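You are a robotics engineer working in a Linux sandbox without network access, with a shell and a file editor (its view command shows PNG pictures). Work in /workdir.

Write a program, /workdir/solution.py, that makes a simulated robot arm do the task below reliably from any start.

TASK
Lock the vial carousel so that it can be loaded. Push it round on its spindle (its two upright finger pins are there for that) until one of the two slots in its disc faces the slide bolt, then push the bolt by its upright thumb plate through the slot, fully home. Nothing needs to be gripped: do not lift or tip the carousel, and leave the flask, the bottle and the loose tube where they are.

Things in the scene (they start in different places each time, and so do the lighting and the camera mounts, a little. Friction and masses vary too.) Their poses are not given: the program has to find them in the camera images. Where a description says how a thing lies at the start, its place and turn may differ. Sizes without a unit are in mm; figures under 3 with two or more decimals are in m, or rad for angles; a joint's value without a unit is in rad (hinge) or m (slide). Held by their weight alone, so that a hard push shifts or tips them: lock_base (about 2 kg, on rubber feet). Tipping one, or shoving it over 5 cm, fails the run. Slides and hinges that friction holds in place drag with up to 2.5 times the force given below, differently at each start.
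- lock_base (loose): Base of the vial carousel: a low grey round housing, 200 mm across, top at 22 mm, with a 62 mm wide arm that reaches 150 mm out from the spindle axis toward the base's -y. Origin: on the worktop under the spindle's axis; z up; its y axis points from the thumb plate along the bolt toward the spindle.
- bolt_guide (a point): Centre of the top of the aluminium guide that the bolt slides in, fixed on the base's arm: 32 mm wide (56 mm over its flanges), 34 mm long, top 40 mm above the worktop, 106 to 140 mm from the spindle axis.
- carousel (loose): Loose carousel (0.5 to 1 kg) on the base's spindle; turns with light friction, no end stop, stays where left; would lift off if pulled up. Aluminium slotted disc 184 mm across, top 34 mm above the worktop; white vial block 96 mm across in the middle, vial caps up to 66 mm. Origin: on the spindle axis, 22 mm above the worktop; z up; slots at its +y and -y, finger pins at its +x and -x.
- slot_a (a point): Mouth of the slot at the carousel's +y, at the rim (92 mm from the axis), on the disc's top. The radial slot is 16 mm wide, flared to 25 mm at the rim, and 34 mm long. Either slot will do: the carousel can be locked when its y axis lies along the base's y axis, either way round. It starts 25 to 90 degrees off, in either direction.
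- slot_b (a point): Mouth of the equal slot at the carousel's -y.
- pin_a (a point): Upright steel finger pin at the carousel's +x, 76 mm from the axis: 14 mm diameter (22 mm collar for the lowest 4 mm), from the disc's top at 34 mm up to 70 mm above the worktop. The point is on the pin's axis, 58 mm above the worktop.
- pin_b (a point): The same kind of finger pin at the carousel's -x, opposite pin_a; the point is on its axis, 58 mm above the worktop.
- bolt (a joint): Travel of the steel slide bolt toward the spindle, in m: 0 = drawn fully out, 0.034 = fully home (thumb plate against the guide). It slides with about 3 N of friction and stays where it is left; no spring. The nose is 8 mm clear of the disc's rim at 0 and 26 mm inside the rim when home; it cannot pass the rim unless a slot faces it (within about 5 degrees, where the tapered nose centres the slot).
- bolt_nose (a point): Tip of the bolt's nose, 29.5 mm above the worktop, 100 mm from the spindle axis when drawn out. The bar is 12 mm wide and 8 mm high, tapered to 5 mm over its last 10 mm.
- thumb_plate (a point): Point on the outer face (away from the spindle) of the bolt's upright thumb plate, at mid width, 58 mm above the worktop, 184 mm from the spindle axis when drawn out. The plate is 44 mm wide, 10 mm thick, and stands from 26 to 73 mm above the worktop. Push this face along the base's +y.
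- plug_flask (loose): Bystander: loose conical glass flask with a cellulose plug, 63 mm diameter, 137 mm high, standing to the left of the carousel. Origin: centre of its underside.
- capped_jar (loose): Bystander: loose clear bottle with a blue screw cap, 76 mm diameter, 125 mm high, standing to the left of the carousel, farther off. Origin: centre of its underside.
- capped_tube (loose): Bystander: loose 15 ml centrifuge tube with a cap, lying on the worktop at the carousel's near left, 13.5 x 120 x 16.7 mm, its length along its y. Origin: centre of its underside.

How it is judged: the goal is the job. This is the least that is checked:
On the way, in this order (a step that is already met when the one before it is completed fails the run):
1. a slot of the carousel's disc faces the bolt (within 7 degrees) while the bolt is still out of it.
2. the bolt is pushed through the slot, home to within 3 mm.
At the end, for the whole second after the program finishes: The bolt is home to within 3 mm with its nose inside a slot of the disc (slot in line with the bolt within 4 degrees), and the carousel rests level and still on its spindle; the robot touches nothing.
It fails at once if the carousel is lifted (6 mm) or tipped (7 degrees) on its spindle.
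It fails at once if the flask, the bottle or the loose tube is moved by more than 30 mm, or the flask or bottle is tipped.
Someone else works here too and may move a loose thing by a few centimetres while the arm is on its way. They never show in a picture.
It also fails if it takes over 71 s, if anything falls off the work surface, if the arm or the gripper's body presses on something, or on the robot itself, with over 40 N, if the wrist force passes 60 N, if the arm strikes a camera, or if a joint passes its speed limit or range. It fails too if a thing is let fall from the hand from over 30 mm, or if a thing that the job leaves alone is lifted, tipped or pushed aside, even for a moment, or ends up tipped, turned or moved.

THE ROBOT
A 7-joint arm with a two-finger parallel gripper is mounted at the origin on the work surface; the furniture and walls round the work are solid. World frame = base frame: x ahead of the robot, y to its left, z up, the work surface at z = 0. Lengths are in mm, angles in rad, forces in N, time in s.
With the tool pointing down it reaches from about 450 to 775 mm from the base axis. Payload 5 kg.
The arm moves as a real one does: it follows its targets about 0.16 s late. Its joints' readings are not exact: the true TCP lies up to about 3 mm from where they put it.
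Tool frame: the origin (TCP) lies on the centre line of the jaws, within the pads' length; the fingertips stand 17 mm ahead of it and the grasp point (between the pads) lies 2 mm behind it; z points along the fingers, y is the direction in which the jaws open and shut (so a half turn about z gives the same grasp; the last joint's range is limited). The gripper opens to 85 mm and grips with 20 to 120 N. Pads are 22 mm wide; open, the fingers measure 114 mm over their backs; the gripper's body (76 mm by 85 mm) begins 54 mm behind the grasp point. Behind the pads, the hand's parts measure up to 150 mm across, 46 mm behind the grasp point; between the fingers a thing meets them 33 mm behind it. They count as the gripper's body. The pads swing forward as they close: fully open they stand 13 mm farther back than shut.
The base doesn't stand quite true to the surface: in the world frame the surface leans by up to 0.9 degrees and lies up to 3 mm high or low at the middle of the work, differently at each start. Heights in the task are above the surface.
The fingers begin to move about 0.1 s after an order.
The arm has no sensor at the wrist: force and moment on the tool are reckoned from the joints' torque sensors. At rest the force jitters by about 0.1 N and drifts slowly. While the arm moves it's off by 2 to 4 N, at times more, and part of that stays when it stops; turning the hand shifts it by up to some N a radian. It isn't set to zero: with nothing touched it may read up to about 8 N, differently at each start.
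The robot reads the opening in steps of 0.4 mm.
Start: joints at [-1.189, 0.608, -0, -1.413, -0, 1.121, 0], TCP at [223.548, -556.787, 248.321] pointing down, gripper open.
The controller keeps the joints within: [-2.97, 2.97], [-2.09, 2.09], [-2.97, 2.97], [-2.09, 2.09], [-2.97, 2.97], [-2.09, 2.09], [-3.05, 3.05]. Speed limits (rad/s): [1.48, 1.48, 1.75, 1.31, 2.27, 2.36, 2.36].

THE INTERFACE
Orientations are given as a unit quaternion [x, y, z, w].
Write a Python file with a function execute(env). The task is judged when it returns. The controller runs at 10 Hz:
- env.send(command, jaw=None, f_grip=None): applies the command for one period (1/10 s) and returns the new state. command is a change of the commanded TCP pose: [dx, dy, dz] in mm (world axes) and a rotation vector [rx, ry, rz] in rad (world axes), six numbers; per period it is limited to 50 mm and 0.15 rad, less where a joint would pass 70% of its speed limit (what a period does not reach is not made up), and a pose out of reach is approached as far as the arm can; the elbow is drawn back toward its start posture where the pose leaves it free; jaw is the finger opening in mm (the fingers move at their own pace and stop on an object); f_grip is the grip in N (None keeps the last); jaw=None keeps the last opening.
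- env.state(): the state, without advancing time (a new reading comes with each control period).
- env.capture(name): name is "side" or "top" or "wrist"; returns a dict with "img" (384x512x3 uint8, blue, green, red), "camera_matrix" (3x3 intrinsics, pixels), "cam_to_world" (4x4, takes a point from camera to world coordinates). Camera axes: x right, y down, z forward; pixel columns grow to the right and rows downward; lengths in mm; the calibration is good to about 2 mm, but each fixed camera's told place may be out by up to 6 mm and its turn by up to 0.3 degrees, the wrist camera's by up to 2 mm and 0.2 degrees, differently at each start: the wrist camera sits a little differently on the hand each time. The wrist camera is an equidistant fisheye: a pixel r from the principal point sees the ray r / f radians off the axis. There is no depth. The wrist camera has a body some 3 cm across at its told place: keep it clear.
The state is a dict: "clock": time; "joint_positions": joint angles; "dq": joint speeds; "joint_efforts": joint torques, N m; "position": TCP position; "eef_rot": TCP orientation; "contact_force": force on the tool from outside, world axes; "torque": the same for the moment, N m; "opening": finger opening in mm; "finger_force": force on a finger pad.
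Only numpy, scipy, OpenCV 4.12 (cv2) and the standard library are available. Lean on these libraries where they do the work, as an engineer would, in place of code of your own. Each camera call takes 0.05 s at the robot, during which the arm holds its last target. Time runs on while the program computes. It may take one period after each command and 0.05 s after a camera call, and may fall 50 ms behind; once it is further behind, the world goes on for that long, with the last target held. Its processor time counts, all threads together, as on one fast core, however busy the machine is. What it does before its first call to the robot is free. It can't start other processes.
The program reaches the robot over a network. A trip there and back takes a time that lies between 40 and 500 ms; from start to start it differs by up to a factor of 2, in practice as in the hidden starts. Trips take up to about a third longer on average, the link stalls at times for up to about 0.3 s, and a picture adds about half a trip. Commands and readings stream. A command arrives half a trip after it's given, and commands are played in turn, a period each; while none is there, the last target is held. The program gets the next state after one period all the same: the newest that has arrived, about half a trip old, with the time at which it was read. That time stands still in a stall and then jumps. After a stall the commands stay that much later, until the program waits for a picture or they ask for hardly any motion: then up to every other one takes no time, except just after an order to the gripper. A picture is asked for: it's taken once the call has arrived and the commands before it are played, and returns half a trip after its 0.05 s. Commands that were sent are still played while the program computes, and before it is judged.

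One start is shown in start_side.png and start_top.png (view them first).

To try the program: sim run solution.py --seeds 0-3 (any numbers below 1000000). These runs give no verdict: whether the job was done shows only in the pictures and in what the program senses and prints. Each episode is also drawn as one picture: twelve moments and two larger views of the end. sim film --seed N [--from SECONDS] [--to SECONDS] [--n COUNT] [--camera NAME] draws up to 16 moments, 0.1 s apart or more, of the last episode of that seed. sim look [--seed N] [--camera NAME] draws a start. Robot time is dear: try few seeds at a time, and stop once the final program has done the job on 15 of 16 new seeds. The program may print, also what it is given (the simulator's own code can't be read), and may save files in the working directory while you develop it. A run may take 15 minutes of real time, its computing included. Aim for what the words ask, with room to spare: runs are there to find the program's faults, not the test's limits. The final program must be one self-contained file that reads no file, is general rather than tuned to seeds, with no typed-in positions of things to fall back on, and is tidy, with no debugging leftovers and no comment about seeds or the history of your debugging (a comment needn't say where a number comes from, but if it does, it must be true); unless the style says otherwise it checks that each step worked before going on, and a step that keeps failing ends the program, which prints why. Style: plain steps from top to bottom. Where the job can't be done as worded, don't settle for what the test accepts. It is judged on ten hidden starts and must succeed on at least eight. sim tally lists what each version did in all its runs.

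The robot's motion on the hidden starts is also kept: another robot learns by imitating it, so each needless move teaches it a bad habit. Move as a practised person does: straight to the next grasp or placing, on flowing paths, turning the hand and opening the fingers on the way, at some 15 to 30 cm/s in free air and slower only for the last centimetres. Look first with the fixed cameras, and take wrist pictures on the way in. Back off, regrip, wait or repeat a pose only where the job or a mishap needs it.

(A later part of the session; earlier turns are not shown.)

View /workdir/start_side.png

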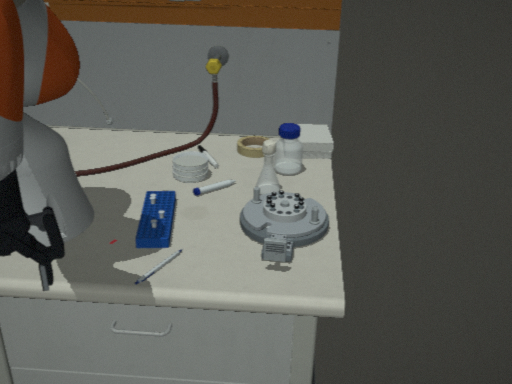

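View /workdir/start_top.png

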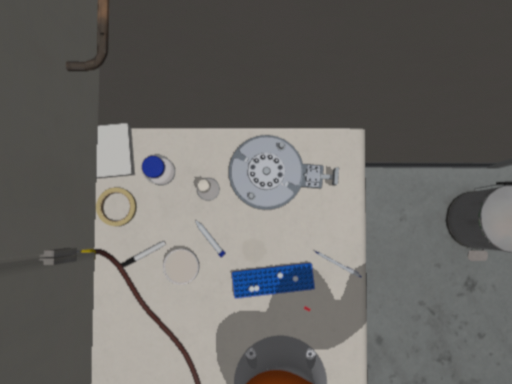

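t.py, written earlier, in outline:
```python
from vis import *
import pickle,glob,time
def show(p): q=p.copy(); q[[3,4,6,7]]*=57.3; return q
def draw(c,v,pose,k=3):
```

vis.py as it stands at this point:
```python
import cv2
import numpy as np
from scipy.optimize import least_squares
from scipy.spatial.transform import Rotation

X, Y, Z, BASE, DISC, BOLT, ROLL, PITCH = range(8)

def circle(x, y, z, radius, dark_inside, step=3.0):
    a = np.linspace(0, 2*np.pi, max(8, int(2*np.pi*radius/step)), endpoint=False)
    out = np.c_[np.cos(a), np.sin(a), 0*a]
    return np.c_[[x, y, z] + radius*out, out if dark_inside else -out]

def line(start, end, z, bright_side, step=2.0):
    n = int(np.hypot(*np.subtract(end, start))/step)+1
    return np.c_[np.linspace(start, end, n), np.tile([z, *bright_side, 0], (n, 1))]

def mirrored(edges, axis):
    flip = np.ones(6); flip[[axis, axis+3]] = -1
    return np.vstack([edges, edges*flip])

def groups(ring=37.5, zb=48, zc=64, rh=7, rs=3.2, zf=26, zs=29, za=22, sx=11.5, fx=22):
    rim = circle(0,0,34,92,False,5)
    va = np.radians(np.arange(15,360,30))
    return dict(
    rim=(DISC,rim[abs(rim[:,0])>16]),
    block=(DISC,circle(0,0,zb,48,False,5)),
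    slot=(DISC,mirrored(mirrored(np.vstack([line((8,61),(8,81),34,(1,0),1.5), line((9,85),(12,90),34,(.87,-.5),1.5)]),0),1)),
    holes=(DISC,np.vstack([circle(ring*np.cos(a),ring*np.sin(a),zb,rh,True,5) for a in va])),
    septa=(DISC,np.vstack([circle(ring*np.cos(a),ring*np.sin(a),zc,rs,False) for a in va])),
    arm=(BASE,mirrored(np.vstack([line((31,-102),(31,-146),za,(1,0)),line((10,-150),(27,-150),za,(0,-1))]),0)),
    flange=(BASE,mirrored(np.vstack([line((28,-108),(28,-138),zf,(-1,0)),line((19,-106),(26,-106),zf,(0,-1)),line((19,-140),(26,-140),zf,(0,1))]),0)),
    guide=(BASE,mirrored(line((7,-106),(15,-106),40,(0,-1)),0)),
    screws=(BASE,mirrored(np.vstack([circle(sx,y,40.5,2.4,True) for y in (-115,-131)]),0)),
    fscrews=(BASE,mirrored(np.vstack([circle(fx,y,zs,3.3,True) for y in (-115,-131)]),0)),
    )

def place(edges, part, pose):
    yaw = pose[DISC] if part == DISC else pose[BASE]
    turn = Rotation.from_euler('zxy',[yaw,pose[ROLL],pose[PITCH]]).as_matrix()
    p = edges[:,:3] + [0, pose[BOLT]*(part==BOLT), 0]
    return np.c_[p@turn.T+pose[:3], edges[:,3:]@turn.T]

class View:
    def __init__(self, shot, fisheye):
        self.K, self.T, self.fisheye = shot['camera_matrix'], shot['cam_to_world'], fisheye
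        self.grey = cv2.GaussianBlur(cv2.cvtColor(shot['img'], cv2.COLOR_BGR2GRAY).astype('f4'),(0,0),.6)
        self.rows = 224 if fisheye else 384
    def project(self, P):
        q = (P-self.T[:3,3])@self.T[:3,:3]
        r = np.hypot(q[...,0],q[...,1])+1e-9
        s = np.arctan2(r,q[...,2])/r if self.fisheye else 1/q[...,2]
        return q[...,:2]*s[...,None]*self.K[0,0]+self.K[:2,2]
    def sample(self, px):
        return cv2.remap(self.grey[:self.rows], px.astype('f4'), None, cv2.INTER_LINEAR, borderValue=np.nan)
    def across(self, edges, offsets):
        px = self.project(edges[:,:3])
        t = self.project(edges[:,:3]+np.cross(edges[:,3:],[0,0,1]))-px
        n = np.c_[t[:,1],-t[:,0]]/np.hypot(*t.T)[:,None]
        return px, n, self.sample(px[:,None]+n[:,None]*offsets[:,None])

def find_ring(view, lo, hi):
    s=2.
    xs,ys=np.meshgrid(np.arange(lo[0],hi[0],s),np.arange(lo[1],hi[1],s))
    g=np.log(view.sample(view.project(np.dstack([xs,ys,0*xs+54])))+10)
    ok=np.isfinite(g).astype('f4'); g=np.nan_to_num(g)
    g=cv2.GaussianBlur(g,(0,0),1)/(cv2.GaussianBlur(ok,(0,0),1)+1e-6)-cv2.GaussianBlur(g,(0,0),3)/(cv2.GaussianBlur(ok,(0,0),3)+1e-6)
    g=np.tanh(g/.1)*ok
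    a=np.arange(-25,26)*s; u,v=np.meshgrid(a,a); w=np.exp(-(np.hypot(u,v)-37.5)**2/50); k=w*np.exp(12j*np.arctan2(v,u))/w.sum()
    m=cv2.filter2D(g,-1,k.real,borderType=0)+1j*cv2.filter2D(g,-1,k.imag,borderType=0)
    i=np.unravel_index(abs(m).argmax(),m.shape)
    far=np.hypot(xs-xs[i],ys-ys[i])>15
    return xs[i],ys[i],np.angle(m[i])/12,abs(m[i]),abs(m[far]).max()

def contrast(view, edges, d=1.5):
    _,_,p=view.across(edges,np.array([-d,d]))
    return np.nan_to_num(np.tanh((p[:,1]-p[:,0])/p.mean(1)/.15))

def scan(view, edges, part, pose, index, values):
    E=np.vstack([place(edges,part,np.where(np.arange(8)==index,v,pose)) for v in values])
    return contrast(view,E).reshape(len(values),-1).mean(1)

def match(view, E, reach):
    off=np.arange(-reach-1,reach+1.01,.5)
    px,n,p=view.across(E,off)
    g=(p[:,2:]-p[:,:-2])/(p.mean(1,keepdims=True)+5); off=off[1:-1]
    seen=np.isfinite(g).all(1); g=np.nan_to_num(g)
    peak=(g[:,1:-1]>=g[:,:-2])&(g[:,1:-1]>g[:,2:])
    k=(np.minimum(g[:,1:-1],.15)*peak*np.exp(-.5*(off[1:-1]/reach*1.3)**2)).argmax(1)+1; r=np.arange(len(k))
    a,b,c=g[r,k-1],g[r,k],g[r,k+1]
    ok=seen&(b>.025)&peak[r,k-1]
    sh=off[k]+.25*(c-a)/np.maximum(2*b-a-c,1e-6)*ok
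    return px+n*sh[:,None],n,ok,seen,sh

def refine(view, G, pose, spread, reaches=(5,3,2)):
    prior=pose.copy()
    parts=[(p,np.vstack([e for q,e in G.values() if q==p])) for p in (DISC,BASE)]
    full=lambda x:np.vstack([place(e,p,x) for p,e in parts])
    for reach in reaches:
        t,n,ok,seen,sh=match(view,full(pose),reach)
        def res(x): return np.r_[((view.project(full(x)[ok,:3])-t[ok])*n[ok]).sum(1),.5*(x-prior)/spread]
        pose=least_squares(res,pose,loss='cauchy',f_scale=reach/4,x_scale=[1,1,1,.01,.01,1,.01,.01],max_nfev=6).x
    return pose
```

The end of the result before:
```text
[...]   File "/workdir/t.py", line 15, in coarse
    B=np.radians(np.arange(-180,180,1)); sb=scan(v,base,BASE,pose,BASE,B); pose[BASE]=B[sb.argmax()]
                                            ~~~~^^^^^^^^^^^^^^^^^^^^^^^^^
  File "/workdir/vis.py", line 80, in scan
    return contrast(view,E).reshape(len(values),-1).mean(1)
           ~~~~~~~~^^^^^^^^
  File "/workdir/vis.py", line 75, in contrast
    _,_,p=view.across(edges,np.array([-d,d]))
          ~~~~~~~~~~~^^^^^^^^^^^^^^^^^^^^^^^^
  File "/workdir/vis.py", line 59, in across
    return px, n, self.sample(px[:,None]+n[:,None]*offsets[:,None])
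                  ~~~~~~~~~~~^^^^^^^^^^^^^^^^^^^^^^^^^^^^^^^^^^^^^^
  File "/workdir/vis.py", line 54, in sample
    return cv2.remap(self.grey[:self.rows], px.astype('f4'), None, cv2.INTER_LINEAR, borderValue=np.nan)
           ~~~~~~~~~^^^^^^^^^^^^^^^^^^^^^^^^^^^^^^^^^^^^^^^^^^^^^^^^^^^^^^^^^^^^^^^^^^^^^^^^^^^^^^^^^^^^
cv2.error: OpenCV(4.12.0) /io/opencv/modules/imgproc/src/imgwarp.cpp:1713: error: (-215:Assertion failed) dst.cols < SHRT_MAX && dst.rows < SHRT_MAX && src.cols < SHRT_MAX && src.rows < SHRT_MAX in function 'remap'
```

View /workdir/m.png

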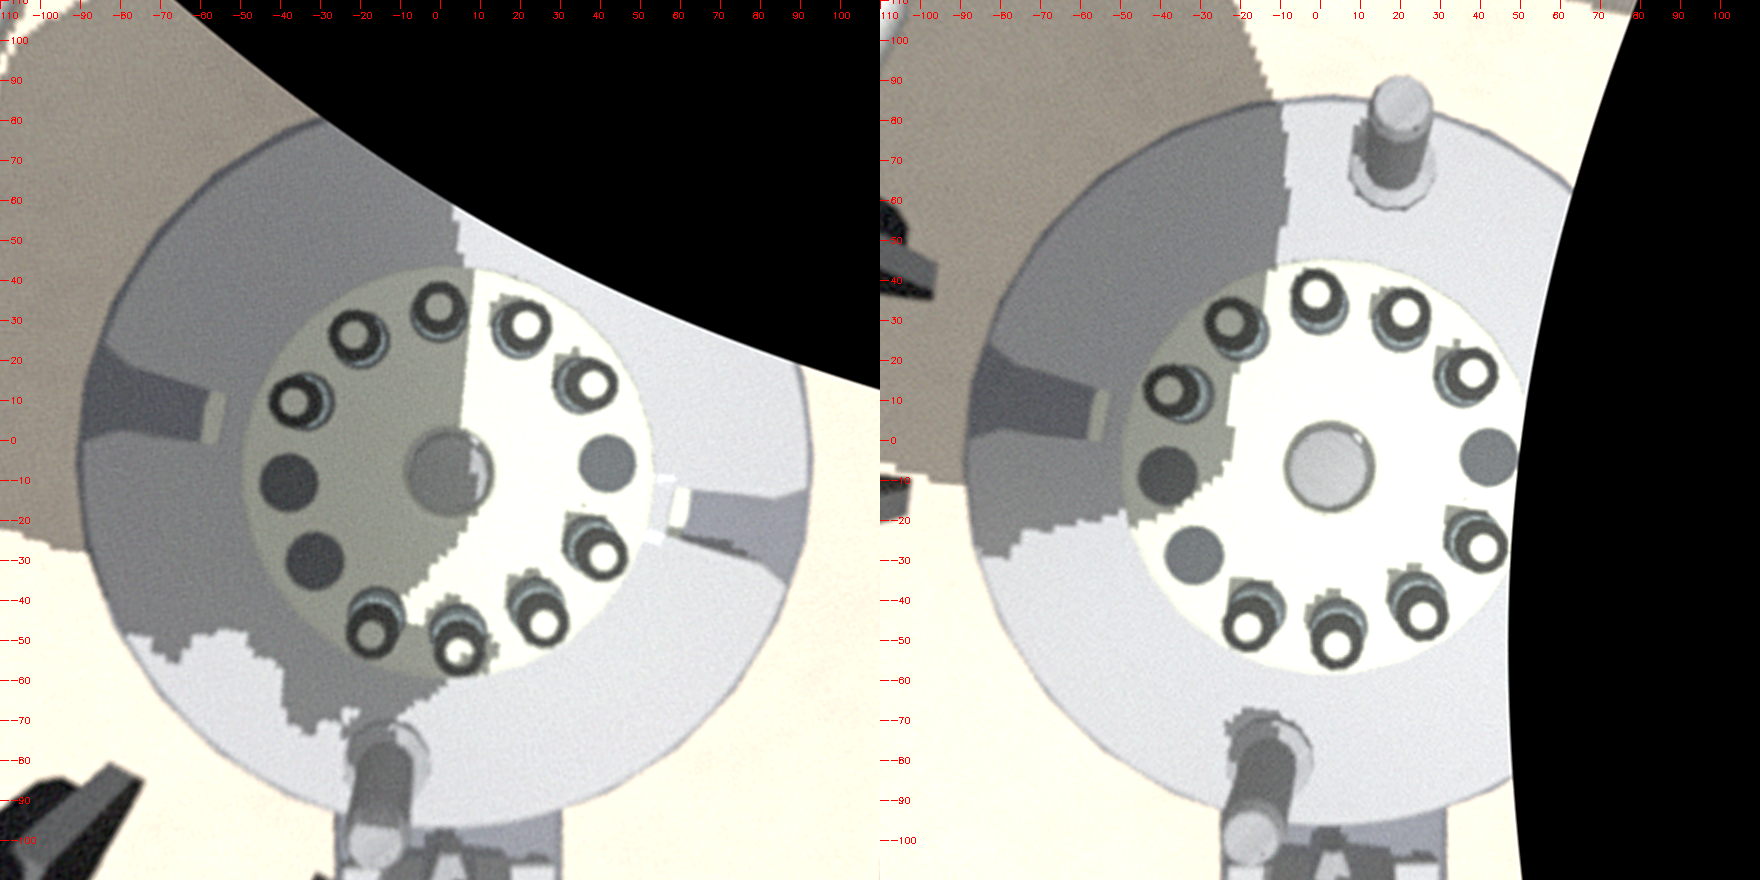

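```bash
cd /workdir; sed -i "s|return cv2.remap(self.grey.*|return map_coordinates(self.grey[:self.rows], [px[...,1],px[...,0]], order=1, cval=np.nan)|; s|^from scipy.optimize|from scipy.ndimage import map_coordinates\nfrom scipy.optimize|" vis.py; OMP_NUM_THREADS=1 python3 t.py
```

View /workdir/m.png

```text
  ring 0.31 0.13 slot [0.68 0.1  0.09 0.73 0.1  0.08] base 0.54 0.20 [496.   -60.     0.   -21.    98.72   0.     0.     0.  ]
[493.02 -61.93 -12.15 -21.11  98.46   0.     0.02   6.  ] 0.09705734252929688
  ring 0.31 0.11 slot [0.67 0.12 0.12 0.79 0.1  0.11] base 0.60 0.21 [520.   118.     0.     8.    85.39   0.     0.     0.  ]
[520.03 117.32 -10.45   6.92  85.45   0.    -1.56   3.36] 0.1328892707824707
  ring 0.26 0.13 slot [0.1  0.67 0.11 0.08 0.48 0.12] base 0.14 0.14 [518.    86.     0.   -19.    15.19   0.     0.     0.  ]
[516.8   88.42 -35.37 -17.07  15.32   0.    -1.55   4.82] 0.14061808586120605
  ring 0.31 0.14 slot [0.13 0.81 0.12 0.13 0.73 0.13] base 0.57 0.22 [510.   -16.     0.    -4.    42.33   0.     0.     0.  ]
[508.69 -19.07 -27.54  -3.84  42.33   0.    -0.12   4.27] 0.14270281791687012
  ring 0.29 0.15 slot [0.07 0.72 0.08 0.09 0.66 0.08] base 0.52 0.18 [488.    38.     0.   -17.    30.62   0.     0.     0.  ]
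[485.2   37.29 -12.7  -17.5   30.74   0.    -0.15   6.24] 0.12909436225891113
  ring 0.28 0.14 slot [0.14 0.87 0.11 0.1  0.59 0.13] base 0.26 0.12 [494.   134.     0.   -13.    18.92   0.     0.     0.  ]
[490.78 135.27 -39.2  -12.3   18.75   0.    -2.64   5.5 ] 0.14138007164001465
  ring 0.25 0.13 slot [0.07 0.1  0.72 0.11 0.09 0.56] base 0.48 0.18 [496.   24.    0.  -12.   56.7   0.    0.    0. ]
[494.24  20.46 -36.47 -11.95  56.18   0.    -2.31   4.18] 0.1442124843597412
  ring 0.30 0.14 slot [0.1  0.63 0.09 0.09 0.84 0.1 ] base 0.57 0.22 [504.   134.     0.   -14.   117.99   0.     0.     0.  ]
[502.48 134.16  -1.95 -13.73 117.96  -0.    -0.63   3.97] 0.1359400749206543
  ring 0.29 0.11 slot [0.63 0.12 0.12 0.85 0.12 0.13] base 0.37 0.14 [512.    80.     0.     3.    76.37   0.     0.     0.  ]
[509.88  80.57 -27.63   2.61  76.62  -0.    -1.24   6.09] 0.1383373737335205
  ring 0.29 0.16 slot [0.13 0.13 0.74 0.14 0.13 0.91] base 0.48 0.21 [484.    16.     0.     0.   144.69   0.     0.     0.  ]
[481.2   12.66 -35.68   0.29 144.25   0.    -2.64   4.98] 0.1282026767730713
  ring 0.30 0.12 slot [0.14 0.77 0.12 0.11 0.83 0.13] base 0.32 0.17 [478.   -36.     0.   -16.   119.02   0.     0.     0.  ]
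[475.34 -39.24 -43.4  -15.42 118.8    0.     1.64   4.27] 0.11936235427856445
  ring 0.31 0.13 slot [0.09 0.93 0.1  0.1  0.57 0.12] base 0.50 0.31 [482.   -42.     0.   -22.    21.11   0.     0.     0.  ]
[477.79 -42.5   -7.15 -20.89  21.15   0.     0.02   6.53] 0.13474464416503906
  ring 0.27 0.13 slot [0.13 0.78 0.12 0.11 0.65 0.11] base 0.25 0.12 [468.    46.     0.   -18.    22.47   0.     0.     0.  ]
[465.51  45.44 -40.63 -18.2   22.59  -0.    -0.58   5.91] 0.14199399948120117
  ring 0.29 0.14 slot [0.76 0.1  0.1  0.57 0.09 0.08] base 0.50 0.20 [520.   -26.     0.   -13.    13.04   0.     0.     0.  ]
[518.65 -29.94 -13.73 -12.82  12.73   0.    -1.37   3.37] 0.15694618225097656
  ring 0.30 0.13 slot [0.1  0.37 0.11 0.11 0.69 0.1 ] base 0.60 0.24 [512.   130.     0.     4.   122.73   0.     0.     0.  ]
[507.68 127.87  -6.65   4.47 122.65   0.    -2.76   6.88] 0.15346765518188477
  ring 0.26 0.11 slot [0.08 0.09 0.81 0.09 0.08 0.52] base 0.50 0.16 [472.   -20.     0.   -20.    50.64   0.     0.     0.  ]
[467.62 -20.99  -3.3  -19.59  50.51  -0.    -0.25   5.5 ] 0.14266753196716309
  ring 0.36 0.13 slot [0.31 0.05 0.04 0.82 0.07 0.17] base 0.81 0.13 [522.   112.     0.     7.    85.68   0.     0.     0.  ]
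[521.81 111.8   -3.49   7.06  85.19  -0.    -0.05   1.07] 0.10911035537719727
     rim 75 72 0.05;     block 60 57 0.07;     slot 72 55 -0.29;     holes 96 85 -0.1;     septa 96 72 0.41;     arm 62 52 0.03;     flange 48 48 0.11;     guide 10 8 0.96;     screws 32 32 -0.34;     fscrews 32 32 0.13;
  ring 0.37 0.15 slot [0.35 0.06 0.05 0.85 0.2  0.11] base 0.78 0.13 [522.  112.    0.    7.   85.6   0.    0.    0. ]
[521.89 111.73  -3.48   7.08  85.19   0.     0.04   1.04] 0.09850001335144043
     rim 78 74 0.15;     block 60 56 0.02;     slot 72 54 -0.34;     holes 96 84 -0.11;     septa 96 74 0.42;     arm 54 49 0.02;     flange 48 48 0.07;     guide 10 9 0.84;     screws 32 31 -0.25;     fscrews 32 32 0.07;
  ring 0.38 0.14 slot [0.24 0.02 0.01 0.82 0.02 0.  ] base 0.29 0.07 [522.   112.     0.     7.    85.39   0.     0.     0.  ]
[522.14 112.    -3.14   7.08  85.16   0.     0.74   0.88] 0.11596441268920898
     rim 72 65 0.31;     block 60 40 -0.49;     slot 72 47 -0.47;     holes 96 77 -0.06;     septa 96 71 0.5;     arm 22 22 0.02;     flange 21 15 -0.02;     guide 5 0 2.07;     screws 6 2 -0.92;     fscrews 12 10 0.11;
  ring 0.39 0.16 slot [ 0.32  0.06  0.02  0.37 -0.16 -0.  ] base 0.59 0.11 [524.   112.     0.     7.    85.34   0.     0.     0.  ]
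[523.26 112.29  -2.8    6.96  85.14  -0.     0.03   0.19] 0.11487293243408203
     rim 74 51 0.48;     block 51 38 -0.63;     slot 36 25 -0.31;     holes 94 74 -0.15;     septa 94 64 0.56;     arm 64 51 -0.34;     flange 48 44 0.14;     guide 10 8 0.7;     screws 32 30 -0.03;     fscrews 32 23 0.25;
  ring 0.36 0.13 slot [0.15 0.02 0.02 0.83 0.04 0.03] base 0.10 0.06 [ 524.    112.      0.   -111.01   85.28    0.      0.      0.  ]
[ 524.36  112.14   -3.37 -109.91   85.24    0.     -0.35    0.77] 0.08600521087646484
     rim 67 64 0.18;     block 51 46 -0.55;     slot 72 52 -0.25;     holes 93 76 -0.1;     septa 94 70 0.48;     arm 62 16 0.01;     flange 48 2 -0.63;     guide 10 0 ;     screws 32 0 -0.07;     fscrews 32 1 0.07;
[ 523.03  112.28   -3.53 -109.91   85.64    0.     -0.35    0.97] 0.03699827194213867
     rim 34 34 0.0;     block 0 0 ;     slot 0 0 ;     holes 0 0 ;     septa 0 0 ;     arm 0 0 ;     flange 0 0 ;     guide 0 0 ;     screws 0 0 ;     fscrews 0 0 ;
```

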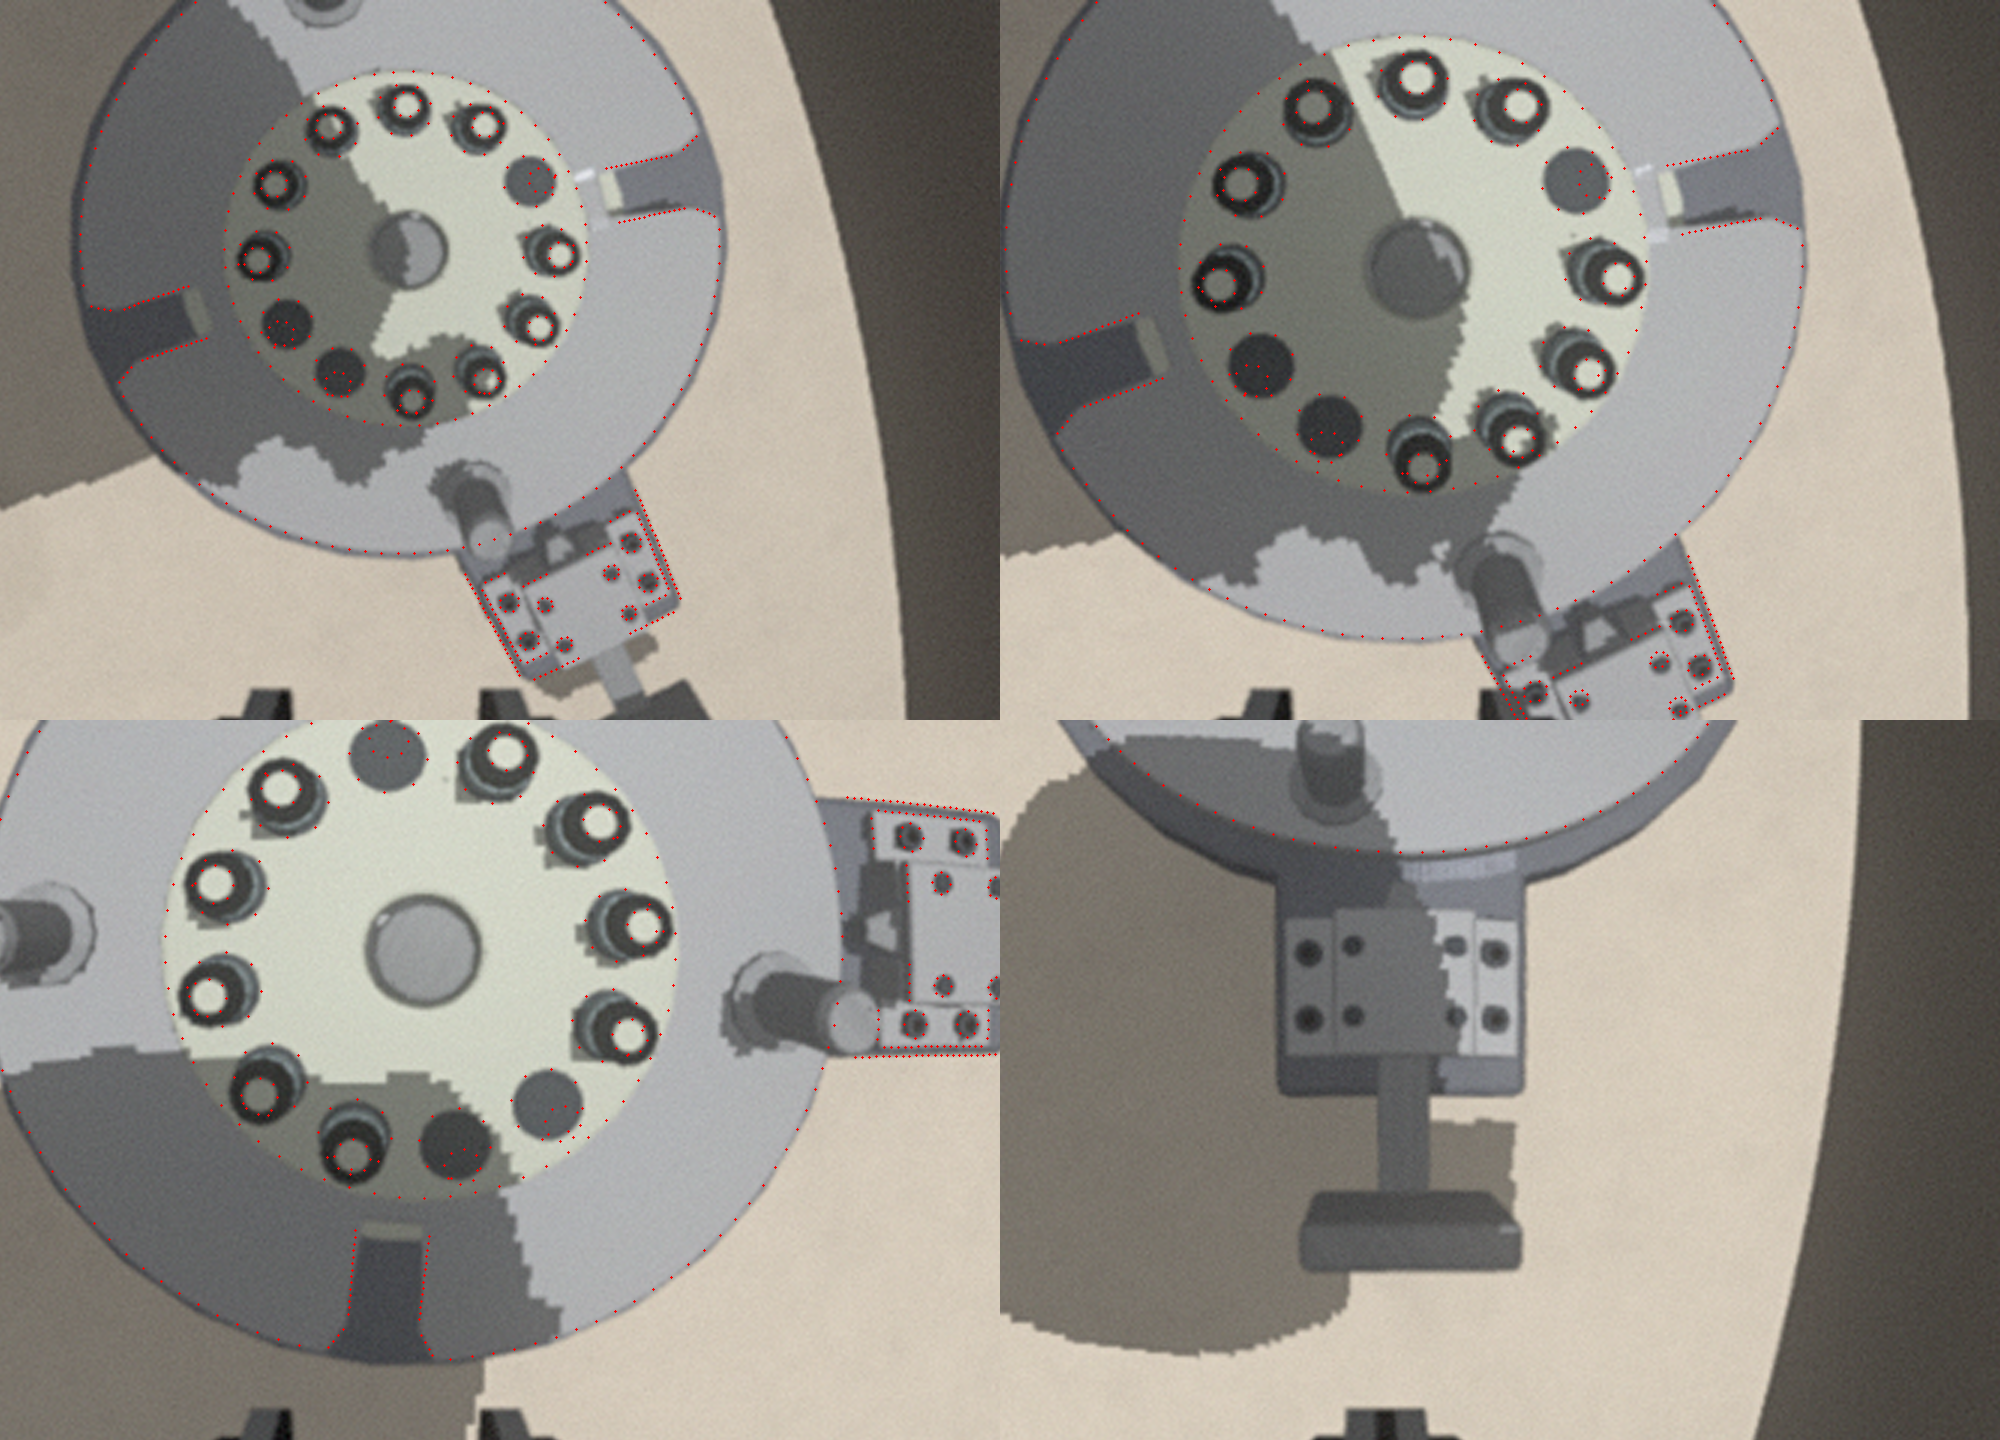

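```bash
cd /workdir; for s in $(seq 16 55); do sim look --seed $s --camera top; done >/dev/null; cat > t2.py <<'E'
from t import *
def plate():
    return mirrored(np.vstack([line((22,-175),(22,-183),73,(1,0)),line((1,-184),(20,-184),73,(0,-1)),line((6,-153),(6,-168),33.5,(1,0))]),0)
def slot_score(v,pose,A):
    x,y=np.meshgrid([-17,-3,3,17],np.r_[-88:-61:2,62:89:2]); pts=np.c_[x.ravel(),y.ravel(),np.full(x.size,34),np.zeros((x.size,3))]
    out=[]
    for a in A:
        q=pose.copy(); q[DISC]=a
        g=np.log(v.sample(v.project(place(pts,DISC,q)[:,:3]))).reshape(-1,4)
        s=np.minimum(g[:,0]-g[:,1],g[:,3]-g[:,2])
        out.append(np.nanpercentile(s,25))
    return np.array(out)
ims=[]
E1=np.vstack([G['arm'][1],G['screws'][1],G['fscrews'][1],plate()])
for i in range(5,61):
    c=dict(d['top'],img=cv2.imread(f'pics/look_{i}.png')); v=View(c,False)
    x,y,a,m,m2=find_ring(v,(300,-450),(850,450)); pose=np.array([x,y,0,0,a,0,0,0.])
    A=a+np.radians(np.arange(0,180,30)); s=slot_score(v,pose,A); pose[DISC]=A[s.argmax()]
    B=np.radians(np.arange(-180,180,1)); sb=scan(v,E1,BASE,pose,BASE,B); pose[BASE]=B[sb.argmax()]
    print(i-5,'ring %.2f %.2f'%(m,m2),'slot',np.sort(s)[-2:],'base %.2f %.2f'%(sb.max(),sb[abs(B-pose[BASE])>.1].max()),show(pose)[:5])
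    u=v.project(pose[:3]).astype(int)
    im=cv2.resize(c['img'],None,fx=2,fy=2,interpolation=cv2.INTER_CUBIC)
    for e,p in (([0,95,34],DISC),([0,-95,34],DISC),([0,-195,60],BASE)):
        cv2.circle(im,tuple((v.project(place(np.array([e+[0,0,0]]),p,pose)[0,:3])*2).astype(int)),2,(0,0,255),-1)
    ims.append(im[2*u[1]-90:2*u[1]+90,2*u[0]-90:2*u[0]+165])
cv2.imwrite('m.png',np.vstack([np.hstack(ims[i:i+7]) for i in range(0,56,7)]))
E
python3 t2.py
```

View /workdir/m.png

```text
0 ring 0.31 0.13 slot [0.09 0.15] base 0.56 0.19 [496.   -60.     0.   -21.    98.72]
1 ring 0.31 0.11 slot [0.14 0.23] base 0.70 0.20 [520.   118.     0.     7.    85.39]
2 ring 0.26 0.13 slot [-0.01  0.11] base 0.38 0.32 [518.    86.     0.   -17.    15.19]
3 ring 0.31 0.14 slot [0.13 0.21] base 0.64 0.22 [510.   -16.     0.    -4.    42.33]
4 ring 0.29 0.15 slot [0.11 0.14] base 0.63 0.19 [488.    38.     0.   -18.    30.62]
5 ring 0.28 0.14 slot [0.07 0.22] base 0.34 0.13 [494.   134.     0.   -14.    18.92]
6 ring 0.25 0.13 slot [0.06 0.14] base 0.45 0.19 [496.   24.    0.  -13.   56.7]
7 ring 0.30 0.14 slot [0.15 0.23] base 0.68 0.20 [504.   134.     0.   -14.   117.99]
8 ring 0.29 0.11 slot [0.06 0.22] base 0.43 0.17 [512.    80.     0.     2.    76.37]
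9 ring 0.29 0.16 slot [0.09 0.23] base 0.55 0.25 [484.    16.     0.    -3.   144.69]
10 ring 0.30 0.12 slot [0.13 0.22] base 0.21 0.12 [478.   -36.     0.   -16.   119.02]
11 ring 0.31 0.13 slot [-0.    0.32] base 0.31 0.20 [482.   -42.     0.   -22.    21.11]
12 ring 0.27 0.13 slot [0.07 0.17] base 0.29 0.12 [468.    46.     0.   -19.    22.47]
13 ring 0.29 0.14 slot [0.07 0.18] base 0.45 0.22 [520.   -26.     0.   -13.    13.04]
14 ring 0.30 0.13 slot [0.04 0.19] base 0.64 0.21 [512.   130.     0.     5.   122.73]
15 ring 0.26 0.11 slot [0.04 0.2 ] base 0.43 0.16 [472.   -20.     0.   -20.    50.64]
16 ring 0.30 0.14 slot [0.09 0.19] base 0.54 0.23 [496.    40.     0.   -13.   124.79]
17 ring 0.29 0.12 slot [0.1  0.16] base 0.60 0.20 [534.    36.     0.   -10.    95.01]
18 ring 0.30 0.13 slot [0.11 0.23] base 0.62 0.18 [510.    22.     0.   -19.    81.53]
19 ring 0.29 0.12 slot [0.09 0.23] base 0.48 0.18 [490.    16.     0.   -18.    76.79]
20 ring 0.21 0.13 slot [-0.01  0.26] base 0.52 0.22 [518.    30.     0.    -5.   147.76]
21 ring 0.27 0.15 slot [0.06 0.18] base 0.49 0.14 [484.   114.     0.   -20.    20.21]
22 ring 0.29 0.12 slot [0.07 0.16] base 0.43 0.21 [454.   70.    0.   -3.  130.4]
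23 ring 0.28 0.16 slot [-0.    0.39] base 0.24 0.15 [508.    -2.     0.   -37.    34.28]
24 ring 0.27 0.13 slot [0.05 0.15] base 0.50 0.22 [486.   -12.     0.    -7.    29.72]
25 ring 0.23 0.13 slot [0.01 0.2 ] base 0.51 0.32 [520.     4.     0.   -12.   115.49]
26 ring 0.28 0.11 slot [0.1  0.19] base 0.34 0.21 [516.   -56.     0.    -2.    46.68]
27 ring 0.30 0.13 slot [0.05 0.17] base 0.24 0.16 [484.   114.     0.   -16.    37.87]
28 ring 0.32 0.14 slot [0.09 0.27] base 0.55 0.21 [508.   156.     0.   -20.   129.44]
29 ring 0.32 0.11 slot [0.04 0.28] base 0.65 0.20 [482.    80.     0.   -14.    60.62]
30 ring 0.27 0.12 slot [-0.01  0.13] base 0.60 0.19 [472.     8.     0.    -5.    34.76]
31 ring 0.28 0.14 slot [0.08 0.16] base 0.26 0.12 [486.  -34.    0.  -11.   40.4]
32 ring 0.29 0.14 slot [0.07 0.12] base 0.55 0.16 [490.   162.     0.   -12.   100.35]
33 ring 0.29 0.14 slot [0.18 0.19] base 0.68 0.16 [482.    74.     0.   -14.    -7.87]
34 ring 0.27 0.13 slot [0.11 0.22] base 0.46 0.19 [530.   50.    0.   -2.  140.9]
35 ring 0.28 0.10 slot [0.12 0.15] base 0.71 0.18 [512.    40.     0.     5.   148.49]
36 ring 0.29 0.12 slot [0.1 0.2] base 0.53 0.17 [488.   104.     0.   -10.   129.37]
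37 ring 0.29 0.11 slot [0.13 0.15] base 0.65 0.21 [504.   128.     0.    -2.    31.38]
38 ring 0.29 0.11 slot [0.13 0.14] base 0.72 0.21 [502.    -2.     0.    -4.    86.38]
39 ring 0.28 0.12 slot [0.04 0.19] base 0.39 0.21 [476.   -40.     0.   -11.    43.33]
40 ring 0.30 0.11 slot [0.11 0.28] base 0.67 0.17 [480.     0.     0.   -21.    48.15]
41 ring 0.31 0.14 slot [0.05 0.15] base 0.52 0.21 [460.   140.     0.     1.   105.19]
42 ring 0.28 0.12 slot [0.1  0.17] base 0.38 0.24 [476.   -48.     0.    -6.   124.57]
43 ring 0.28 0.11 slot [0.18 0.21] base 0.44 0.18 [520.    54.     0.     4.    63.52]
44 ring 0.25 0.15 slot [0.01 0.26] base 0.54 0.22 [518.    -6.     0.     6.    76.77]
45 ring 0.21 0.14 slot [-0.01  0.25] base 0.46 0.19 [492.   144.     0.     2.   105.18]
46 ring 0.29 0.11 slot [0.1  0.24] base 0.38 0.21 [522.   -36.     0.    -3.   123.19]
47 ring 0.31 0.15 slot [0.05 0.27] base 0.62 0.20 [500.    82.     0.   -17.   119.86]
48 ring 0.28 0.12 slot [0.05 0.19] base 0.25 0.11 [502.  -16.    0.   -4.   93.8]
49 ring 0.30 0.13 slot [0.11 0.24] base 0.51 0.17 [508.   112.     0.    -6.   149.15]
50 ring 0.29 0.14 slot [0.04 0.14] base 0.34 0.12 [478.    84.     0.     5.   102.63]
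51 ring 0.29 0.12 slot [0.12 0.26] base 0.41 0.22 [518.   -12.     0.   -17.   104.17]
52 ring 0.27 0.14 slot [-0.    0.33] base 0.49 0.21 [468.    84.     0.   -21.     6.91]
53 ring 0.32 0.15 slot [0.04 0.19] base 0.55 0.23 [514.    28.     0.     4.   119.53]
54 ring 0.25 0.14 slot [0.06 0.21] base 0.34 0.15 [512.   138.     0.    -7.    37.09]
55 ring 0.31 0.12 slot [0.09 0.28] base 0.61 0.25 [508.    34.     0.   -15.   134.67]
```

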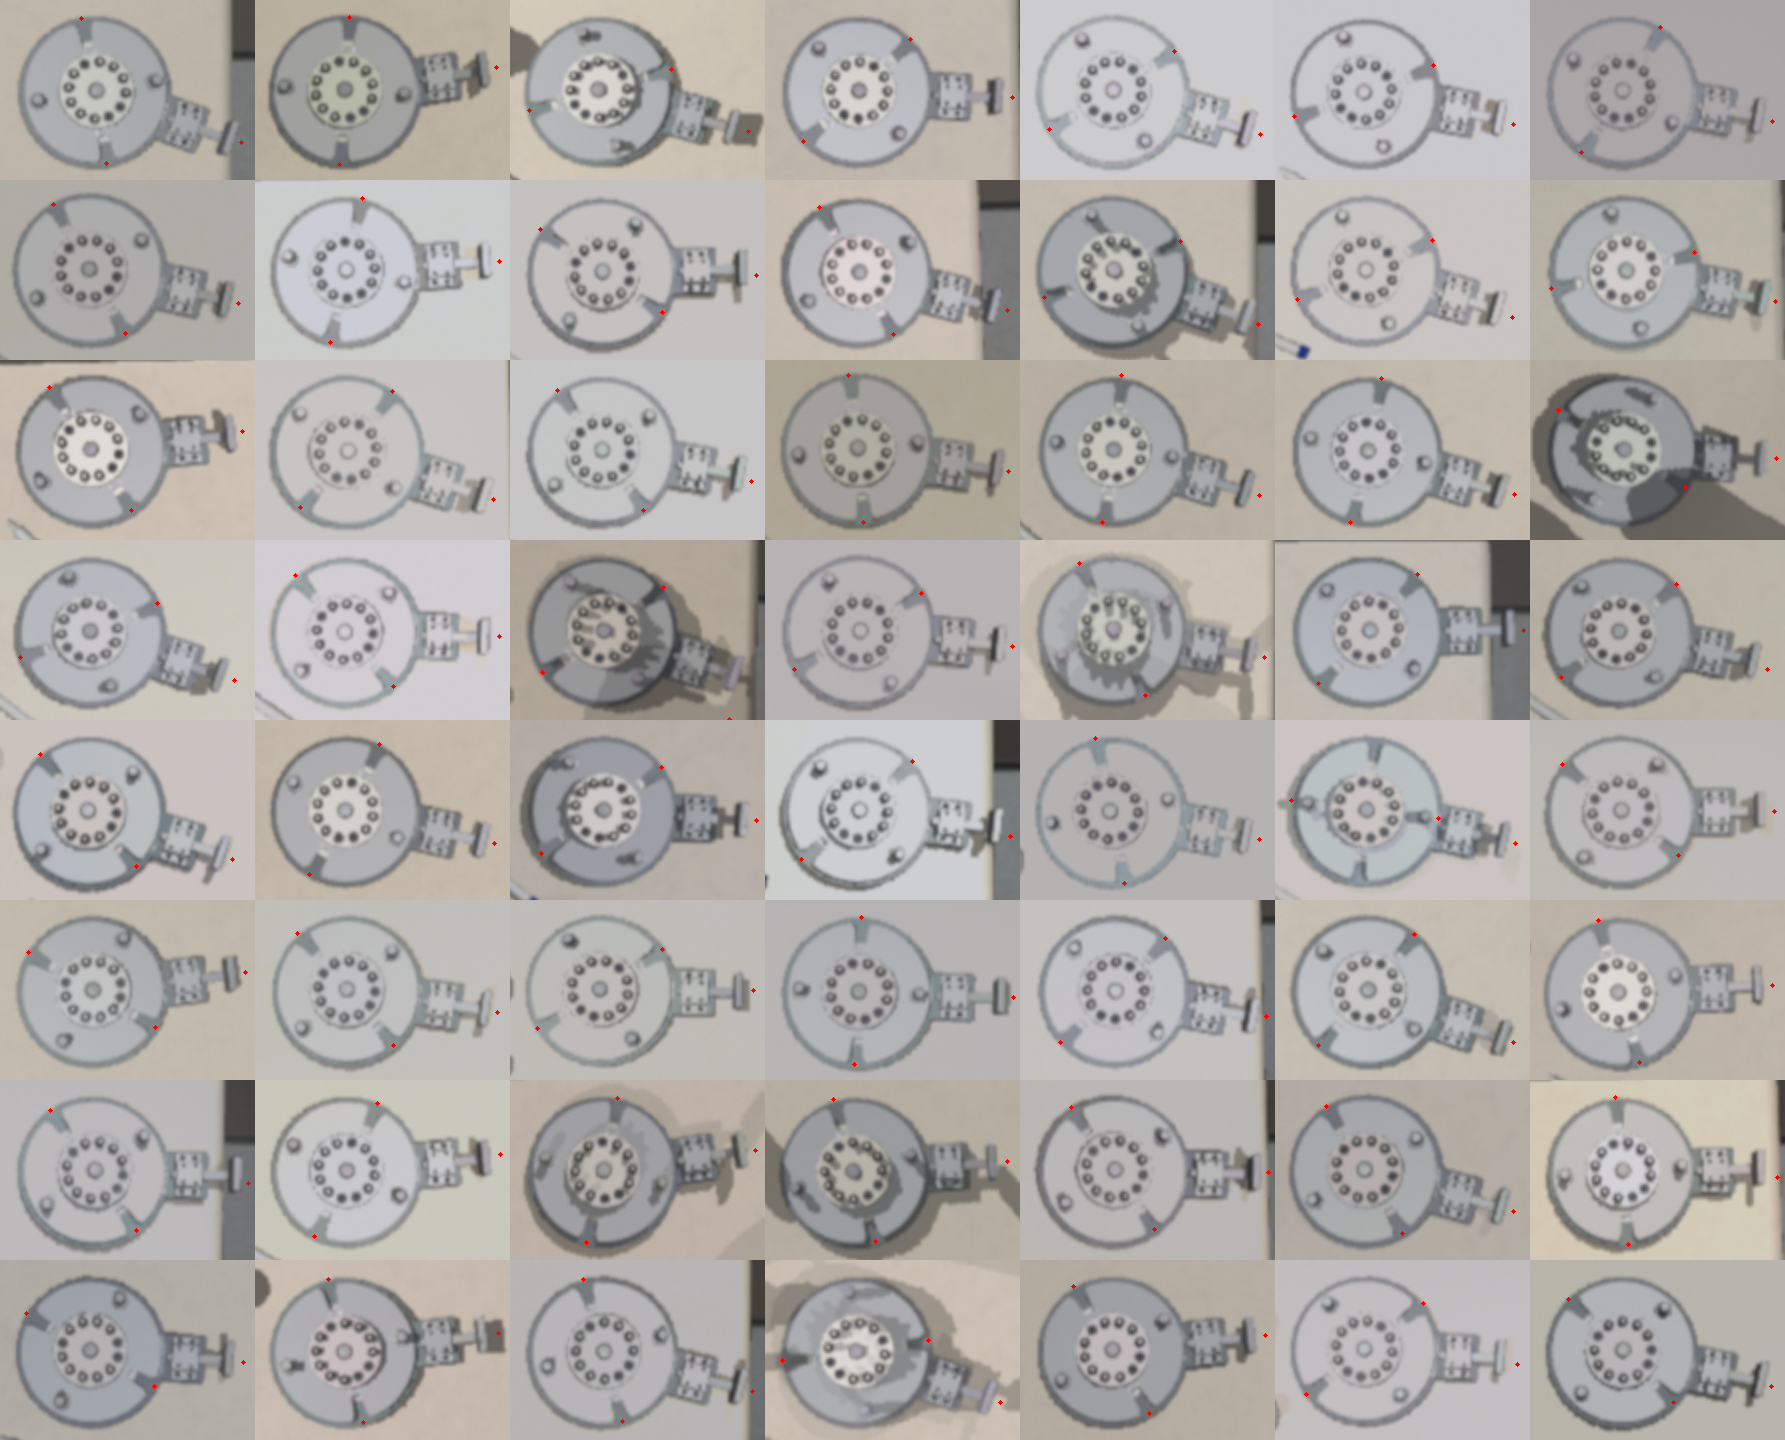

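```bash
cd /workdir; cat > t3.py <<'E'
from t import *
plate=mirrored(np.vstack([line((22,-175),(22,-183),73,(1,0)),line((1,-184),(20,-184),73,(0,-1))]),0)
bar=mirrored(line((6,-153),(6,-168),33.5,(1,0)),0)
BS=dict(arm=G['arm'][1],screws=G['screws'][1],fscrews=G['fscrews'][1],flange=G['flange'][1],plate=plate,bar=bar)
m4=lambda e:mirrored(mirrored(e,0),1)
SS=dict(side=m4(line((8,63),(8,81),34,(1,0))),flare=m4(line((9,84),(12,90),34,(.87,-.5))),end=m4(line((1,62),(5,62),34,(0,-1))))
Rs=[]
def con(v,e,part,pose,idx,vals,sat,d=1.2):
    E=np.vstack([place(e,part,np.where(np.arange(8)==idx,x,pose)) for x in vals]); _,_,p=v.across(E,np.array([-d,d]))
    return np.nan_to_num(np.tanh((p[:,1]-p[:,0])/p.mean(1)/sat)).reshape(len(vals),-1).mean(1)
B=np.radians(np.arange(-180,180,1))
for i in range(5,61):
    c=dict(d['top'],img=cv2.imread(f'pics/look_{i}.png')); v=View(c,False)
    x,y,a,m,m2=find_ring(v,(300,-450),(850,450)); pose=np.array([x,y,0,0,a,0,0,0.])
    A=a+np.radians(np.arange(0,180,30))
    Rs.append(({k:con(v,e,BASE,pose,BASE,B,.08) for k,e in BS.items()},{k:con(v,e,DISC,pose,DISC,A,.1) for k,e in SS.items()}))
import itertools
for w in ([1,1,1,0,1,1],[1,1,1,0,0,0],[1,1,1,1,0,0],[2,1,1,1,1,1],[1,1,1,1,1,1],[1,0,1,0,1,0],[2,1,2,0,1,0],[2,1,2,1,1,0]):
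    o=[]
    for r,_ in Rs:
        s=sum(a*b for a,b in zip(w,r.values()))/sum(w); j=s.argmax(); o.append((j-180,s[j],s[j]-s[abs(B-B[j])>.1].max()))
    o=np.array(o); print(w,o[23],o[:,0].min(),o[:,0].max(),np.sort(o[:,2])[:6],np.argsort(o[:,2])[:6])
for w in ([1,0,0],[0,1,0],[0,0,1],[1,1,1],[1,2,2],[1,1,2],[0,1,1]):
    o=[]
    for _,r in Rs:
        s=sum(a*b for a,b in zip(w,r.values()))/sum(w); o.append((s.argmax(),np.diff(np.sort(s))[-1]))
    o=np.array(o); print(w,''.join(str(int(k)) for k in o[:,0]),np.sort(o[:,1])[:6])
E
python3 t3.py
```

```text
[1, 1, 1, 0, 1, 1] [-37.     0.27   0.11] -37.0 8.0 [0.01 0.02 0.02 0.03 0.04 0.05] [26 31  2 43 15 12]
[1, 1, 1, 0, 0, 0] [-20.     0.25   0.  ] -123.0 157.0 [0.   0.03 0.07 0.1  0.11 0.13] [23 22 50  5 54 48]
[1, 1, 1, 1, 0, 0] [-20.     0.27   0.13] -126.0 160.0 [0.   0.01 0.01 0.01 0.03 0.06] [50 48 54 22 12  2]
[2, 1, 1, 1, 1, 1] [-37.     0.21   0.05] -37.0 8.0 [0.03 0.03 0.05 0.05 0.05 0.06] [27 10 11 23  2 26]
[1, 1, 1, 1, 1, 1] [-23.     0.17   0.01] -179.0 172.0 [0.   0.01 0.01 0.02 0.02 0.02] [54 10 23 12 27 31]
[1, 0, 1, 0, 1, 0] [-20.     0.18   0.  ] -22.0 160.0 [0.   0.01 0.01 0.01 0.04 0.04] [23 42  2 48 27 31]
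[2, 1, 2, 0, 1, 0] [-20.     0.22   0.02] -123.0 159.0 [0.02 0.02 0.05 0.07 0.1  0.12] [23 27  2 48 31 50]
[2, 1, 2, 1, 1, 0] [-20.     0.23   0.08] -123.0 160.0 [0.03 0.05 0.06 0.08 0.08 0.08] [27 48  2 50 23 54]
[1, 0, 0] 33111124354110424333514114214211335544312442344435330414 [0.01 0.01 0.01 0.02 0.02 0.04]
[0, 1, 0] 33511124354110424333514114214211335541312442344435330414 [0.02 0.09 0.12 0.13 0.13 0.14]
[0, 0, 1] 00414151021143151000541114541244032214015115011102300114 [0.   0.01 0.01 0.02 0.02 0.02]
[1, 1, 1] 33111124354110424333514114214214035514312442344435330414 [0.01 0.01 0.01 0.01 0.02 0.02]
[1, 2, 2] 33114124354110424333514114214214035514312442344435330414 [0.   0.   0.01 0.01 0.01 0.02]
[1, 1, 2] 03414124324110121033514114214214035214012415344435330414 [0.01 0.01 0.01 0.02 0.02 0.02]
[0, 1, 1] 33414124324110121333514114214214035514312442344435330414 [0.   0.01 0.01 0.01 0.01 0.01]
```

```bash
cd /workdir; cat >> t3.py <<'E'
print('----')
for w in ([1,1,0],[1,2,0],[1,3,0]):
    o=[]
    for _,r in Rs:
        s=sum(a*b for a,b in zip(w,r.values()))/sum(w); o.append((s.argmax(),np.diff(np.sort(s))[-1]))
    o=np.array(o); print(w,''.join(str(int(k)) for k in o[:,0]),np.sort(o[:,1])[:6])
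def spots(v,pose,vals,pts,r,sat):
    a=np.arange(6)*np.pi/3; ring=np.c_[np.r_[0,np.cos(a)]*r,np.r_[0,np.sin(a)]*r,np.zeros(7)]
    P=(pts[:,None]+ring).reshape(-1,3); e=np.c_[P,0*P]
    E=np.vstack([place(e,BASE,np.where(np.arange(8)==BASE,x,pose)) for x in vals])
    g=np.log(v.sample(v.project(E[:,:3]))).reshape(len(vals),len(pts),7)
    return np.tanh((np.median(g[...,1:],-1)-g[...,0])/sat).mean(1)
pts=np.array([(s*x,y,z) for s in(1,-1) for x,z in((11.5,40),(22,29)) for y in(-115,-131)],float)
for i in range(5,61):
    c=dict(d['top'],img=cv2.imread(f'pics/look_{i}.png')); v=View(c,False)
    x,y,a,m,m2=find_ring(v,(300,-450),(850,450)); pose=np.array([x,y,0,0,a,0,0,0.])
    r=Rs[i-5][0]
    r['spot']=spots(v,pose,B,pts,7,.1)
    u=np.arange(-27,28,3.); w=np.arange(-138,-107,3.); P=np.array([(a,b,35,0,0,0) for a in u for b in w])
    lg=np.log(v.grey); v.grey=np.tanh(abs(lg-cv2.medianBlur(lg,5))/.04)
    E=np.vstack([place(P,BASE,np.where(np.arange(8)==BASE,x,pose)) for x in B]); r['tex']=v.sample(v.project(E[:,:3])).reshape(360,-1).mean(1)
for w in ([0,0,0,0,0,0,1,0],[0,0,0,0,0,0,0,1],[1,0,0,0,0,0,1,0],[1,0,0,0,0,0,1,2],[1,1,1,0,0,0,0,3],[1,1,1,0,0,0,0,5],[1,1,1,1,0,0,0,5]):
    o=[]
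    for r,_ in Rs:
        s=sum(a*b for a,b in zip(w,r.values()))/sum(w); j=s.argmax(); o.append((j-180,s[j],s[j]-s[abs(B-B[j])>.3].max()))
    o=np.array(o); print(w,o[23],o[:,0].min(),o[:,0].max(),np.sort(o[:,2])[:6],np.argsort(o[:,2])[:6]); print(o[:,0].astype(int))
E
python3 t3.py | sed -n '/----/,$p'
```

```text
----
[1, 1, 0] 33111124354110424333514114214211335541312442344435330414 [0.07 0.09 0.1  0.11 0.11 0.11]
[1, 2, 0] 33111124354110424333514114214211335541312442344435330414 [0.1  0.12 0.12 0.12 0.13 0.13]
[1, 3, 0] 33111124354110424333514114214211335541312442344435330414 [0.12 0.13 0.13 0.13 0.13 0.14]
[0, 0, 0, 0, 0, 0, 1, 0] [-43.     0.29   0.01] -122.0 155.0 [0.   0.   0.   0.01 0.02 0.04] [54 50  2 23 43  8]
[ -21    7  155   -4  -17  -16  -12  -14  -14    0  -16  -21 -121  -12    5  -20  -11   -9  -19  -18   -6  -20 -122  -43   -6  -10   -1 -122  -19  -14   -5
   -5  -12  -13   -1    6   -9   -2   -4  -11  -21    2   -3    6    7  -16   -2  -16  -20   -3  -17  -16  -20    5   -8  -14]
[0, 0, 0, 0, 0, 0, 0, 1] [-22.     0.58   0.21] -23.0 6.0 [0.18 0.2  0.21 0.21 0.24 0.27] [52 20 11 23 25 15]
[-22   6 -18  -5 -19 -14 -14 -15   2  -2 -17 -23 -19 -14   3 -22 -13 -12 -20 -19  -7 -22  -2 -22  -8 -13  -2 -15 -21 -15  -6 -10 -13 -15  -3   5 -12  -3  -5
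 -11 -22   1  -5   2   5   0  -5 -18  -2  -7   5 -18 -20   3  -7 -15]
[1, 0, 0, 0, 0, 0, 1, 0] [-38.     0.36   0.01] -123.0 158.0 [0.01 0.09 0.1  0.16 0.18 0.19] [23 22  2 27 54 10]
[ -21    7  158   -4  -17  -13  -12  -14    3   -1  -16  -22  -18  -13    4  -20  -11  -10  -19  -18   -5  -20   -4  -38   -7  -13   -1 -123  -20  -14   -5
   -8  -12  -14   -1    6  -10   -2   -4  -11  -21    2   -4    3    6    2   -4  -17   -4   -6    5  -17  -21    4   -7  -14]
[1, 0, 0, 0, 0, 0, 1, 2] [-20.     0.45   0.07] -22.0 7.0 [0.07 0.1  0.19 0.22 0.23 0.24] [23 27  2 45 22 52]
[-21   7 -18  -4 -17 -13 -12 -14   3  -1 -16 -22 -18 -13   4 -20 -11 -10 -19 -18  -5 -20  -4 -20  -7 -13  -1 -13 -20 -14  -5  -8 -12 -14  -1   6 -10  -2  -4
 -11 -21   1  -4   3   6   2  -4 -17  -3  -6   5 -17 -21   4  -7 -14]
[1, 1, 1, 0, 0, 0, 0, 3] [-20.     0.41   0.07] -21.0 7.0 [0.07 0.1  0.16 0.18 0.2  0.22] [23 27  2 50 22 45]
[-21   7 -19  -4 -17 -14 -12 -14   3  -1 -16 -21 -19 -13   5 -20 -11 -10 -19 -18  -5 -20  -3 -20  -7 -12  -1 -13 -20 -14  -5  -8 -12 -14  -1   5 -10  -2  -4
 -11 -21   2  -4   4   7   2  -3 -16  -4  -5   6 -17 -21   4  -7 -14]
[1, 1, 1, 0, 0, 0, 0, 5] [-20.     0.44   0.09] -22.0 7.0 [0.09 0.17 0.21 0.21 0.22 0.22] [23 27 50 11  2 45]
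[-21   7 -19  -4 -17 -14 -12 -14   3  -1 -16 -22 -19 -13   5 -20 -11 -10 -19 -18  -5 -20  -3 -20  -7 -12  -1 -14 -20 -14  -5  -8 -12 -14  -1   5 -10  -2  -4
 -11 -21   2  -4   4   7   2  -3 -16  -4  -5   6 -17 -21   4  -7 -14]
[1, 1, 1, 1, 0, 0, 0, 5] [-20.     0.43   0.15] -22.0 8.0 [0.13 0.15 0.15 0.16 0.19 0.2 ] [27 23 50  2  5 25]
[-21   8 -19  -4 -17 -12 -12 -14   3   0 -15 -22 -18 -13   4 -20 -11 -10 -19 -18  -5 -20  -3 -20  -7 -12  -1 -13 -20 -14  -5  -8 -12 -13  -1   6 -10  -2  -4
 -11 -21   2  -4   4   7   2  -4 -17  -4  -5   6 -17 -21   4  -7 -14]
```

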